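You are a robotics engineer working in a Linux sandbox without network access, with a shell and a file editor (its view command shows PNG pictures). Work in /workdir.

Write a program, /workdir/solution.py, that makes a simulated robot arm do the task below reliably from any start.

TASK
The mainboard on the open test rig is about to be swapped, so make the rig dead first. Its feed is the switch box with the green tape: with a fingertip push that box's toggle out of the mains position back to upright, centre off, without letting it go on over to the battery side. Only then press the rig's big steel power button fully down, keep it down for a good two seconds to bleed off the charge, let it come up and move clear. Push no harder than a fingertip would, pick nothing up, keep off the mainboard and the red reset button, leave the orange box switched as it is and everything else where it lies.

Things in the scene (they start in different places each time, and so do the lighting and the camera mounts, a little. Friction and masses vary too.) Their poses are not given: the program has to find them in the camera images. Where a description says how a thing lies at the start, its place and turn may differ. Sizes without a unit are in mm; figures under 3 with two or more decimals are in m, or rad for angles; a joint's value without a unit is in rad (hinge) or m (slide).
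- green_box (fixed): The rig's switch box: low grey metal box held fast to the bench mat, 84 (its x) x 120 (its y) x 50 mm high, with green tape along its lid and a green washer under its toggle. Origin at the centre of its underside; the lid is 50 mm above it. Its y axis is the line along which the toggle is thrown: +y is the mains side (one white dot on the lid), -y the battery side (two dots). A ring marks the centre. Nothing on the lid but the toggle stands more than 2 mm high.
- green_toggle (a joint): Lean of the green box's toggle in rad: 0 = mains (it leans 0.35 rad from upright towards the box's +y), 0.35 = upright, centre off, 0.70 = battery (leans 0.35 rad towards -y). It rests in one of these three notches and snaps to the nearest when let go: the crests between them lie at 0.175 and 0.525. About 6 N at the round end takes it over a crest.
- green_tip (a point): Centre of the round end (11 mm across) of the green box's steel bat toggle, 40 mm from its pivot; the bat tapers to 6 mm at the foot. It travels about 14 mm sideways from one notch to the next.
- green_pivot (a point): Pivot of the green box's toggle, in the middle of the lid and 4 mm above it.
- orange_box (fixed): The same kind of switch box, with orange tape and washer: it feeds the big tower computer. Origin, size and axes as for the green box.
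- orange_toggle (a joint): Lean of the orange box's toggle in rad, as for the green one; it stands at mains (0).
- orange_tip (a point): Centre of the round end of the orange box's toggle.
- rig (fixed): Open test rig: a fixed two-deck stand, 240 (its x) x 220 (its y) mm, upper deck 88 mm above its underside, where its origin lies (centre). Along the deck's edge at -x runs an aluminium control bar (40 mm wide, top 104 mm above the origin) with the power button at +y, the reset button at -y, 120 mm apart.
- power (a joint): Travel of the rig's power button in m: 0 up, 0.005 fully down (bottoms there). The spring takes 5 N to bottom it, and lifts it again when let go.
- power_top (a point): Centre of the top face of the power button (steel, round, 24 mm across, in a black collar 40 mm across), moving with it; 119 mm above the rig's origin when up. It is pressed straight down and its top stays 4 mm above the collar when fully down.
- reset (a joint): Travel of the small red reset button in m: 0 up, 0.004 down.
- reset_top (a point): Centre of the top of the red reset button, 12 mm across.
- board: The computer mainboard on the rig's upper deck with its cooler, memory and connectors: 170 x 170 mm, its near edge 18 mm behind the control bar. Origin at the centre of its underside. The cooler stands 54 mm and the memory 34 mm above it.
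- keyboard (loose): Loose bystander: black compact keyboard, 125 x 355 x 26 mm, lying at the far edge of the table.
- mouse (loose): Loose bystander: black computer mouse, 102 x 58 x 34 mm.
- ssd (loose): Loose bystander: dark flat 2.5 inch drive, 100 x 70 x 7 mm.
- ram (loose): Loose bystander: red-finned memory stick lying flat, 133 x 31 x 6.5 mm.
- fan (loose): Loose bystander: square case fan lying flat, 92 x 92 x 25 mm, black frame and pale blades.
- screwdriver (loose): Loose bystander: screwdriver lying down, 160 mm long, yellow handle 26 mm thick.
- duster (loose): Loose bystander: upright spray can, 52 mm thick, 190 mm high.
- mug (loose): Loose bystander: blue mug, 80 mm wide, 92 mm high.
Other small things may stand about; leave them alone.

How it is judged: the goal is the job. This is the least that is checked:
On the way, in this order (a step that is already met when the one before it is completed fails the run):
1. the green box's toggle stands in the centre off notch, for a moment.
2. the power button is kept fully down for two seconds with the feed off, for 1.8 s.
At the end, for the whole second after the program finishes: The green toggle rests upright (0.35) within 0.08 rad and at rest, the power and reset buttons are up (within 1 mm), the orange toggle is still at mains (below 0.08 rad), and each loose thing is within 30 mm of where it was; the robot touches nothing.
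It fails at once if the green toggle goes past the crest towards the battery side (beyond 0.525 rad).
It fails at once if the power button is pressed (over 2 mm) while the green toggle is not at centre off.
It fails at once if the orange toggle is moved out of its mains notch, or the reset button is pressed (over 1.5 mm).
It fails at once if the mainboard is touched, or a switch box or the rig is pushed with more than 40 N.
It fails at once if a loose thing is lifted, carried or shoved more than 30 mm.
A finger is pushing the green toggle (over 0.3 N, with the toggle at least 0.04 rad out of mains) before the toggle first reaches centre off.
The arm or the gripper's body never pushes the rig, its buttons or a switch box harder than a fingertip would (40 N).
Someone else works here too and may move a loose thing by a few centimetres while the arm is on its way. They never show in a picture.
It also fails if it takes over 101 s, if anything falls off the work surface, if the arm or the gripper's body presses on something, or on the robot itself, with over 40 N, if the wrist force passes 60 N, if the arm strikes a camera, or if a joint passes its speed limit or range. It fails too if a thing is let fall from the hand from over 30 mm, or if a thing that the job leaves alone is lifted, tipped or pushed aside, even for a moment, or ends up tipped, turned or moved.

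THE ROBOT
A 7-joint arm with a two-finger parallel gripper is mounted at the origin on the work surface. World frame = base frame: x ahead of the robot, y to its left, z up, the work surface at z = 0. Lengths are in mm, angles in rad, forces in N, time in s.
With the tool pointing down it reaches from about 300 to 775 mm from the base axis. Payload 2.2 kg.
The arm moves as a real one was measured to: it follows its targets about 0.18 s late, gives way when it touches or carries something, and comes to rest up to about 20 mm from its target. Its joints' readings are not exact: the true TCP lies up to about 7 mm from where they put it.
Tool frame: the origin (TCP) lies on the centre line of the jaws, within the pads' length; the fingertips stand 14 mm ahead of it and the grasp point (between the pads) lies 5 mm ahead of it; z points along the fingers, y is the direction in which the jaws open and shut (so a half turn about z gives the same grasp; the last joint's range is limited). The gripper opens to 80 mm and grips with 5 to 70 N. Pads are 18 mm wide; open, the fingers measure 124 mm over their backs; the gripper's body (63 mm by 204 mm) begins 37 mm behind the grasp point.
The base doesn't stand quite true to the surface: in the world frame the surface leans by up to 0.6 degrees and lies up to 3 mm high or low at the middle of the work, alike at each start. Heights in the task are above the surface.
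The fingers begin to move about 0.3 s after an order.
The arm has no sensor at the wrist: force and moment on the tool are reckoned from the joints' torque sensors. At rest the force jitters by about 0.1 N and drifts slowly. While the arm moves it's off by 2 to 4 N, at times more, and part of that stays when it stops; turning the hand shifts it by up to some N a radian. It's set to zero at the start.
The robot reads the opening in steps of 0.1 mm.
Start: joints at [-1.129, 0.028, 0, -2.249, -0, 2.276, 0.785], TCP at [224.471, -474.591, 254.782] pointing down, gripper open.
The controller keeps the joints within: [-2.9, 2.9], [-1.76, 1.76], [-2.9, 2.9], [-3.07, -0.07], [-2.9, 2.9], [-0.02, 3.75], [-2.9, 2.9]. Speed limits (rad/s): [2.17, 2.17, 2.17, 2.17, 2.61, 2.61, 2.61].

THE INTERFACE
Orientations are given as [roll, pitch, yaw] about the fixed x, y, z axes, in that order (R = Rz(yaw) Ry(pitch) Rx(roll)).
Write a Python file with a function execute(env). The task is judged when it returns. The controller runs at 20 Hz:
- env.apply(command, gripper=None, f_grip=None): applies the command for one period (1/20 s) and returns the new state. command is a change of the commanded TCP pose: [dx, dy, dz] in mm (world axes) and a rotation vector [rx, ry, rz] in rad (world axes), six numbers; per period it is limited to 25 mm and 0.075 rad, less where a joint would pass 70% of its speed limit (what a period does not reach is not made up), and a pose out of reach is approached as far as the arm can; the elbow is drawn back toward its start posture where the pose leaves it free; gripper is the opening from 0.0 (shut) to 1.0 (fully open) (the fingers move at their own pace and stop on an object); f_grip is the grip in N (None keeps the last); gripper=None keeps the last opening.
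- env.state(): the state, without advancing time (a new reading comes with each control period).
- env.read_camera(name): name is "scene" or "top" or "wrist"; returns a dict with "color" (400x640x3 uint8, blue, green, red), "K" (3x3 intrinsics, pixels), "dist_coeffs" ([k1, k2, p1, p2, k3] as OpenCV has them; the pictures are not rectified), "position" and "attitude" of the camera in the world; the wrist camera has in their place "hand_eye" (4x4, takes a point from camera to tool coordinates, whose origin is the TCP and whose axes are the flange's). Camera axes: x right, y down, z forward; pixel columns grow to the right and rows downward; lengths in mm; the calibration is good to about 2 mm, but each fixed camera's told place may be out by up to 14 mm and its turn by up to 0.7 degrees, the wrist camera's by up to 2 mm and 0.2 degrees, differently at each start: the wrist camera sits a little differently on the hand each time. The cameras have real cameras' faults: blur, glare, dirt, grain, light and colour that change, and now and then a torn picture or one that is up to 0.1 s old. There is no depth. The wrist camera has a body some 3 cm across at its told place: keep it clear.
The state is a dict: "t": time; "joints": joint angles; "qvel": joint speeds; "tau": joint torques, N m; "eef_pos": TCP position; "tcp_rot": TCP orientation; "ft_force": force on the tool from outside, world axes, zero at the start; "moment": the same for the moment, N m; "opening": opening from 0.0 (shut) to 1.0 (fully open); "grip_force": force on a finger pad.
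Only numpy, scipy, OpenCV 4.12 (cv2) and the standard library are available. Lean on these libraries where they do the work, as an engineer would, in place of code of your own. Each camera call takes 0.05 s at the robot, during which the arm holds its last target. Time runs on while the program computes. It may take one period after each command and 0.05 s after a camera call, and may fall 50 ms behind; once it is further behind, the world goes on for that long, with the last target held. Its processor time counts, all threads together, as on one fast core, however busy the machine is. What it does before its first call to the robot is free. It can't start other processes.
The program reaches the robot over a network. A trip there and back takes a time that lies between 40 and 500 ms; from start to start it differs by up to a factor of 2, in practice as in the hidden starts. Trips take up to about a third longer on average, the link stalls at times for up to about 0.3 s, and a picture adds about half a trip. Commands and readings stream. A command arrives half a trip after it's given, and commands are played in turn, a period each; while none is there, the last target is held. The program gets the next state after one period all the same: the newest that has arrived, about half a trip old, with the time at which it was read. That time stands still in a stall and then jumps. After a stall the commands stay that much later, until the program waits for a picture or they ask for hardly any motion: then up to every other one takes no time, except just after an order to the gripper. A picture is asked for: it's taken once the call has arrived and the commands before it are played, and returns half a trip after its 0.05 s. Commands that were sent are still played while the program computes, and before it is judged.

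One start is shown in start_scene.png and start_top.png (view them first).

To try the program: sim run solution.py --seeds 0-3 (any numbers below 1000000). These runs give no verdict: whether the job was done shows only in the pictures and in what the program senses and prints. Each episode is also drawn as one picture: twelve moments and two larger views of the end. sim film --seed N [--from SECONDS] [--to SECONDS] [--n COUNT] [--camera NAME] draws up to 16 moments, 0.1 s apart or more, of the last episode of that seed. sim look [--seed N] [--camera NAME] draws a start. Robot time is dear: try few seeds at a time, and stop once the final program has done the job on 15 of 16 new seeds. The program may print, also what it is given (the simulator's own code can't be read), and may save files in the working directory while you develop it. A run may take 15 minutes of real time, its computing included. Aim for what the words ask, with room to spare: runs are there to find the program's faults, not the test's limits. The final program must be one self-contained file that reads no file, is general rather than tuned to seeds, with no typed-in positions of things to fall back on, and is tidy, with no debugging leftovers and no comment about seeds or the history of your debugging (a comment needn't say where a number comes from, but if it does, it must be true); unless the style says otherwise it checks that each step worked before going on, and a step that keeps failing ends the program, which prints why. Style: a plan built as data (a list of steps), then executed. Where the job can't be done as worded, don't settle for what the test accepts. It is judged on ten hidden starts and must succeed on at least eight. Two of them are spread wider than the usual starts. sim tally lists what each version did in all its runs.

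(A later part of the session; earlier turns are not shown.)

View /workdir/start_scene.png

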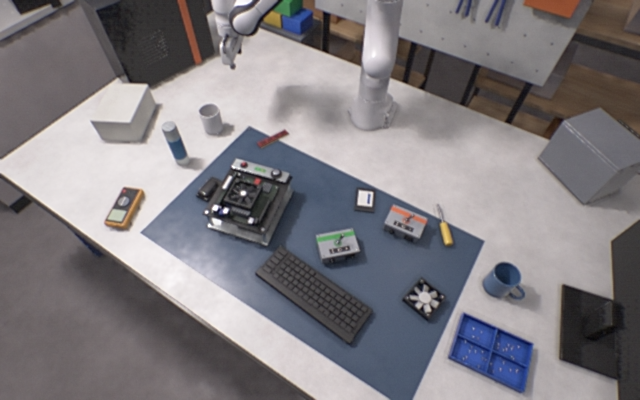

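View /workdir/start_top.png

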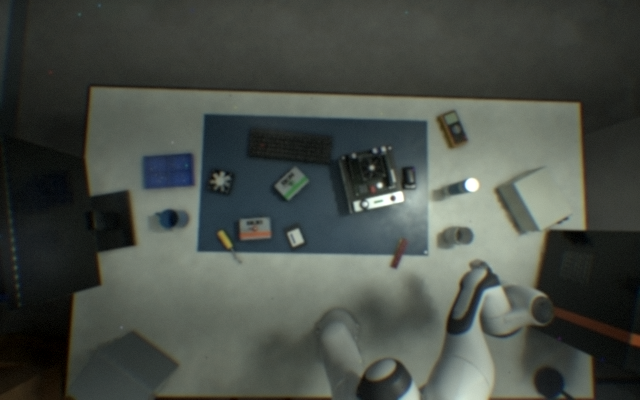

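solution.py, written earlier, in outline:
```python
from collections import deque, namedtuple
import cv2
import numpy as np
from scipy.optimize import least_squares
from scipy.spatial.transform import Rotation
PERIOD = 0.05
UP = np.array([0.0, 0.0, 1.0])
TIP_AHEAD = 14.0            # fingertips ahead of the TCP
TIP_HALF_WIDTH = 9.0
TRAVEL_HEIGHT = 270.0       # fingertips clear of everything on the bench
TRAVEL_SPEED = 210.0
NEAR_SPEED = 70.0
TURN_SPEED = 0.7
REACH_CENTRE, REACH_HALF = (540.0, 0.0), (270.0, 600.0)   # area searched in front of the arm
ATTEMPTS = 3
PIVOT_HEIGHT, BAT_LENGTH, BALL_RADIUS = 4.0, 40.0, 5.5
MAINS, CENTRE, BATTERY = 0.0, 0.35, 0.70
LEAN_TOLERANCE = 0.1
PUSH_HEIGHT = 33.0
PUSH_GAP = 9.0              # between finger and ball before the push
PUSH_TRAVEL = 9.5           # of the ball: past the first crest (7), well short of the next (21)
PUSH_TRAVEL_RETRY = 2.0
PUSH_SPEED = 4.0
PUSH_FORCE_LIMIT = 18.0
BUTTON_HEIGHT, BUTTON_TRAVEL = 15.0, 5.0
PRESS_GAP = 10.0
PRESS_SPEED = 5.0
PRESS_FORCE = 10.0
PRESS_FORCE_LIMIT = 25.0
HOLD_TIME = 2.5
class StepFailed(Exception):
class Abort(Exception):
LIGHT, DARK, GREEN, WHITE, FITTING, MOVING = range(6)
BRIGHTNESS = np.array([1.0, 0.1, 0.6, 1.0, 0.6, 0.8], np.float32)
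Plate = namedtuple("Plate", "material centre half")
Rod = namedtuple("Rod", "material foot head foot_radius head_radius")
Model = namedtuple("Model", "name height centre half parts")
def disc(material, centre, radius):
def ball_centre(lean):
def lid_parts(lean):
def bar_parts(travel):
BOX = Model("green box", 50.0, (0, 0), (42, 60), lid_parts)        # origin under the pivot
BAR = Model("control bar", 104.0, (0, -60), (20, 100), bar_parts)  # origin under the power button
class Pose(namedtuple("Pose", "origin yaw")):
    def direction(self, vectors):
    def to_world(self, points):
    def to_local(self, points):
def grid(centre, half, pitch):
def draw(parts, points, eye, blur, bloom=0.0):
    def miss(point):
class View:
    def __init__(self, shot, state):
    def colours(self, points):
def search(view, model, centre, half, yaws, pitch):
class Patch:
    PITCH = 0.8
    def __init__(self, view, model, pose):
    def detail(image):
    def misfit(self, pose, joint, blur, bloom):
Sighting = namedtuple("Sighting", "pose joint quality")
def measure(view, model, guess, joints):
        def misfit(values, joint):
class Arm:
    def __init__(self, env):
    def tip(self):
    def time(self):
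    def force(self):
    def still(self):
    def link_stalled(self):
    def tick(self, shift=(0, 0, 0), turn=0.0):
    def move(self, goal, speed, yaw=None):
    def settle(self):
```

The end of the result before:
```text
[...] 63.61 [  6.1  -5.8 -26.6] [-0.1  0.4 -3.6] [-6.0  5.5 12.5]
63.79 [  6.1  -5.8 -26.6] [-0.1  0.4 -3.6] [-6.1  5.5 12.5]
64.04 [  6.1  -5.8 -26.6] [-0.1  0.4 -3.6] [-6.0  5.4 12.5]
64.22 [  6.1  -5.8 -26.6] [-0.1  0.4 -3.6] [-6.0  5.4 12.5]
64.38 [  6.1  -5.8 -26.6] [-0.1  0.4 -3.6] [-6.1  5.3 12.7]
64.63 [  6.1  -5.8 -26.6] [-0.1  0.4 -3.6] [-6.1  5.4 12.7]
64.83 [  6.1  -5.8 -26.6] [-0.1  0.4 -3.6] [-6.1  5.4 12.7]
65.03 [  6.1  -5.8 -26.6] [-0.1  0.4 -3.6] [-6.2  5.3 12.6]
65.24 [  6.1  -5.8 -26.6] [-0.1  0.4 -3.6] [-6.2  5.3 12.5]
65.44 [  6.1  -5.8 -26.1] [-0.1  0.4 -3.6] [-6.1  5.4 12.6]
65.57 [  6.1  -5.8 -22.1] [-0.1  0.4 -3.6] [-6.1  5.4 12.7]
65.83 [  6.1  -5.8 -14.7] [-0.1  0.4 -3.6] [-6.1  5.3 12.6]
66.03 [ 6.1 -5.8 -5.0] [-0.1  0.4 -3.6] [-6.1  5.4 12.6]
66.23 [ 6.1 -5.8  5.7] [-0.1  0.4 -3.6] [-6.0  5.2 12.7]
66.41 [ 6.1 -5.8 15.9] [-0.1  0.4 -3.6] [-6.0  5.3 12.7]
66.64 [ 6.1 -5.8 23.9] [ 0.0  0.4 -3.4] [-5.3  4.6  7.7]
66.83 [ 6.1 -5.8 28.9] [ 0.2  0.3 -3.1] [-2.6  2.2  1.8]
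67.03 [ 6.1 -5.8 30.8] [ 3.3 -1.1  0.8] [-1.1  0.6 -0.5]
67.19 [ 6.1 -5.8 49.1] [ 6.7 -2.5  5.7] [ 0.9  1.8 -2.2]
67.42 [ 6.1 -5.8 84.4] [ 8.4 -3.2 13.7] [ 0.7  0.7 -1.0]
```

```bash
cd /workdir; a=$(sim film --seed 0 --from 27 --to 34.5 --n 12 --camera wrist| grep -o '/work.*png'); b=$(sim film --seed 1 --from 33.4 --to 35.6 --n 12 --camera wrist| grep -o '/work.*png'); cp $a m.png; cp $b m2.png
python3 - <<'E'
import pickle,cv2,numpy as np
ims=[]
for f in ('d/r435463.pkl','d/r408029.pkl'):
    R=pickle.load(open(f,'rb')); ims.append(np.hstack([R['meas'][i][0][0]['color'] for i in (1,2,4)])); print(R['meas'][0][0][0]['hand_eye'],R['meas'][0][0][0]['K'])
cv2.imwrite('m3.png',np.vstack(ims))
E
```

View /workdir/m.png

View /workdir/m2.png

View /workdir/m3.png

```text
[[-6.90659886e-04 -9.41733076e-01 -3.36360426e-01  7.14036297e+01]
 [ 9.99998900e-01 -2.08984997e-04 -1.46821981e-03 -2.03538110e+01]
 [ 1.31237688e-03 -3.36361070e-01  9.41732185e-01 -7.81063487e+01]
 [ 0.00000000e+00  0.00000000e+00  0.00000000e+00  1.00000000e+00]] [[362.9          0.         312.55      ]
 [  0.         361.9        201.76666667]
 [  0.           0.           1.        ]]
[[-6.90659886e-04 -9.41733076e-01 -3.36360426e-01  7.14038591e+01]
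 [ 9.99998900e-01 -2.08984997e-04 -1.46821981e-03 -2.03550195e+01]
 [ 1.31237688e-03 -3.36361070e-01  9.41732185e-01 -7.81074827e+01]
 [ 0.00000000e+00  0.00000000e+00  0.00000000e+00  1.00000000e+00]] [[362.9          0.         312.55      ]
 [  0.         361.9        201.76666667]
 [  0.           0.           1.        ]]
```

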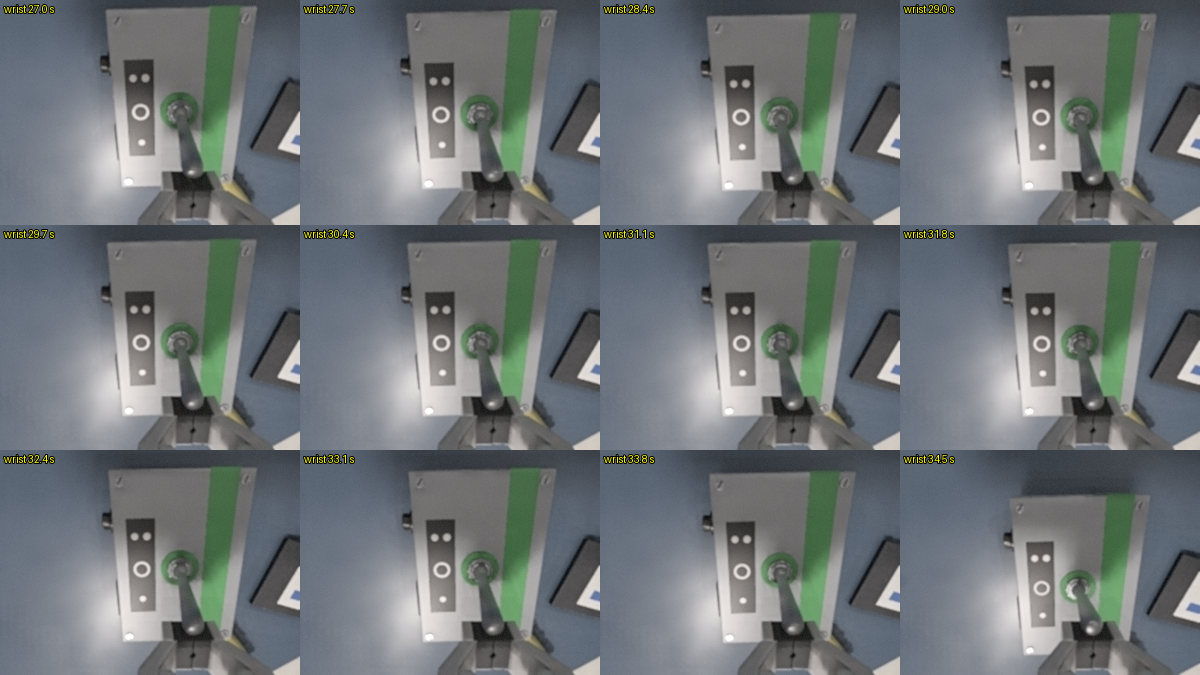

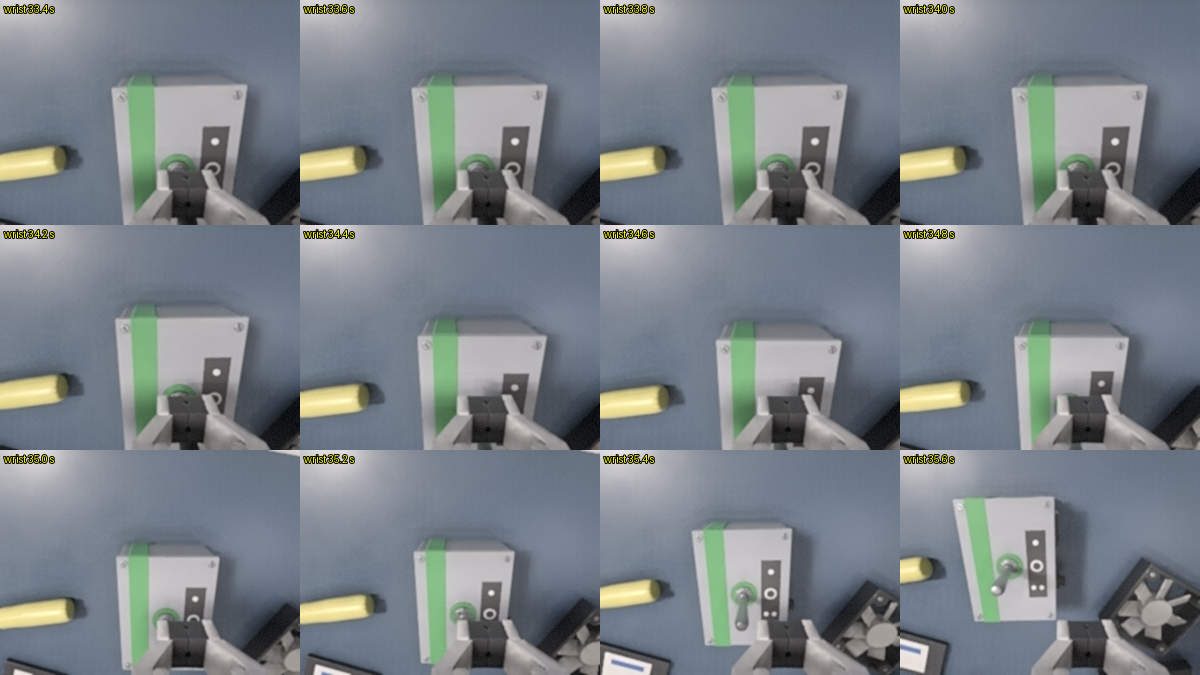

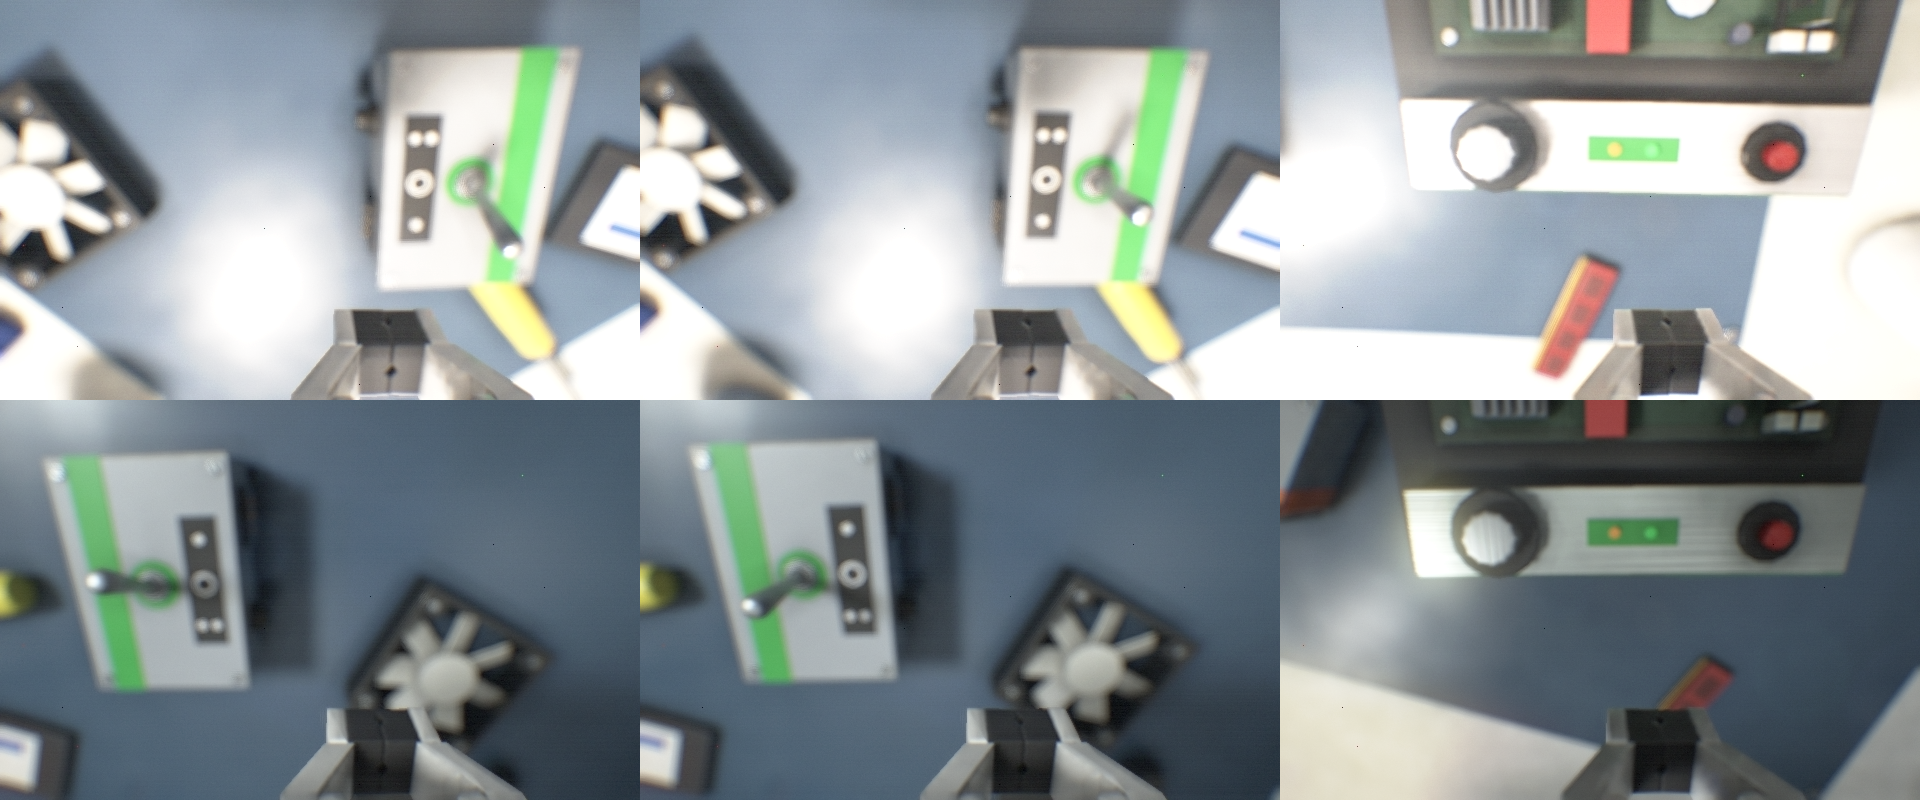

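```bash
cd /workdir; cat > cal.py <<'E'
import pickle,numpy as np,cv2
import solution as S
from solution import *
np.set_printoptions(precision=2,suppress=True,linewidth=200)
ims=[]
def lid(g):
    return lambda lean:[Plate(LIGHT,(0,0,0),(42,60)),Plate(GREEN,(g[0],0,.3),(g[1],60)),Plate(DARK,(g[2],0,.5),(g[3],g[4])),disc(WHITE,(g[2],g[5],.8),g[6]),disc(WHITE,(g[2]-g[7],-g[5],.8),g[6]),disc(WHITE,(g[2]+g[7],-g[5],.8),g[6]),disc(WHITE,(g[2],0,.8),g[8]),disc(DARK,(g[2],0,1),g[9]),disc(GREEN,(0,0,1),g[10]),Rod(FITTING,(0,0,1),(0,0,4),g[11],g[11]),Rod(MOVING,(0,0,4),ball_centre(lean+g[12]/20),3,5.5)]
def bar(g):
    return lambda t:[Plate(LIGHT,(0,-60,0),(20,g[9])),Plate(GREEN,(0,g[10],.3),(g[0],g[1])),Rod(DARK,(0,-120,0),(0,-120,g[2]),g[3],g[3]),Rod(FITTING,(0,-120,g[2]),(0,-120,g[4]),g[7],g[7]),Rod(DARK,(0,0,0),(0,0,6),g[5],g[5]),disc(MOVING,(0,0,g[8]),g[6])]
for f in ('d/r435463.pkl','d/r408029.pkl'):
  R=pickle.load(open(f,'rb'))
  for i in (1,2,3,4):
    raw,name,_,pose,j=R['meas'][i]; pose=Pose(*pose); v=View(*raw); box=name=='green box'
    m,fn,g0=(BOX,lid,[-25,8,25,8,32,22,3,4,6.3,3.7,13,8,0]) if box else (BAR,bar,[6,20,5,13,10,20,12,6,15,100,-60])
    j=round(j/.35)*.35
    p=Patch(v,m._replace(half=np.add(m.half,8)),pose)
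    def res(x,img=False):
        x=x-1+x0; P=Pose(x[:3],x[3]/50)
        sh=draw(fn(x[6:])(j),P.to_local(p.points),P.to_local(p.eye),x[4],0)
        B=np.array([p.detail(s).ravel() for s in sh]); c=np.linalg.solve(B@B.T+1e-3*np.eye(6),B@p.seen)
        if img: return B.T@c
        return (B.T@c-p.seen).ravel()
    x0=np.r_[pose.origin,pose.yaw*50,1.2,0,g0]
    r=least_squares(res,np.ones(len(x0)),diff_step=.02,max_nfev=25); x=r.x-1+x0
    print(name,x[:3]-pose.origin,round(x[4],2),x[6:],round(1-2*r.cost,2))
    a=np.vstack([p.seen.reshape(*p.points.shape),res(r.x,True).reshape(*p.points.shape)]); ims.append(cv2.resize(np.clip(128+a*7000,0,255).astype('u1'),(450,640 if box else 220)))
cv2.imwrite('m.png',np.vstack([np.hstack([ims[i] for i in (0,1,4,5)]),np.hstack([ims[i] for i in (2,3,6,7)])]))
E
OPENBLAS_NUM_THREADS=1 python3 cal.py
```

View /workdir/m.png

```text
green box [2.43 0.94 5.01] 1.86 [-24.01   7.62  24.35   8.06  31.5   21.76   3.19   3.71   6.6    1.74  12.15   6.74   1.04] 0.85
green box [2.11 0.77 4.82] 1.83 [-24.01   7.7   24.35   8.09  31.58  21.73   3.08   3.73   6.56   1.78  11.82   7.55   0.23] 0.86
control bar [0.38 0.41 0.27] 1.18 [  5.31  19.57   5.88  13.1   13.48  19.16  10.99   4.91  16.33  96.22 -60.28] 0.7
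control bar [0.39 0.22 0.25] 1.16 [  5.35  19.53   5.49  13.07  12.67  19.13  10.97   5.16  17.15  95.72 -59.96] 0.71
green box [1.2  1.3  3.22] 2.17 [-24.14   8.15  24.53   8.54  32.5   22.26   2.7    3.83   5.57   3.25  12.08   8.5   -0.12] 0.83
green box [0.93 0.96 2.58] 2.07 [-24.15   8.23  24.54   8.55  32.55  22.25   2.7    3.86   6.45   2.14  12.38   8.06  -0.97] 0.85
control bar [-0.08  0.17 -1.47] 1.19 [  6.26  20.51   8.38  13.04  16.44  20.25  10.6    4.72  17.33 100.92 -60.91] 0.8
control bar [-0.19  0.07 -1.63] 1.24 [  6.3   20.55   8.5   13.07  16.55  20.58  10.26   4.84  18.87 101.58 -60.27] 0.84
```

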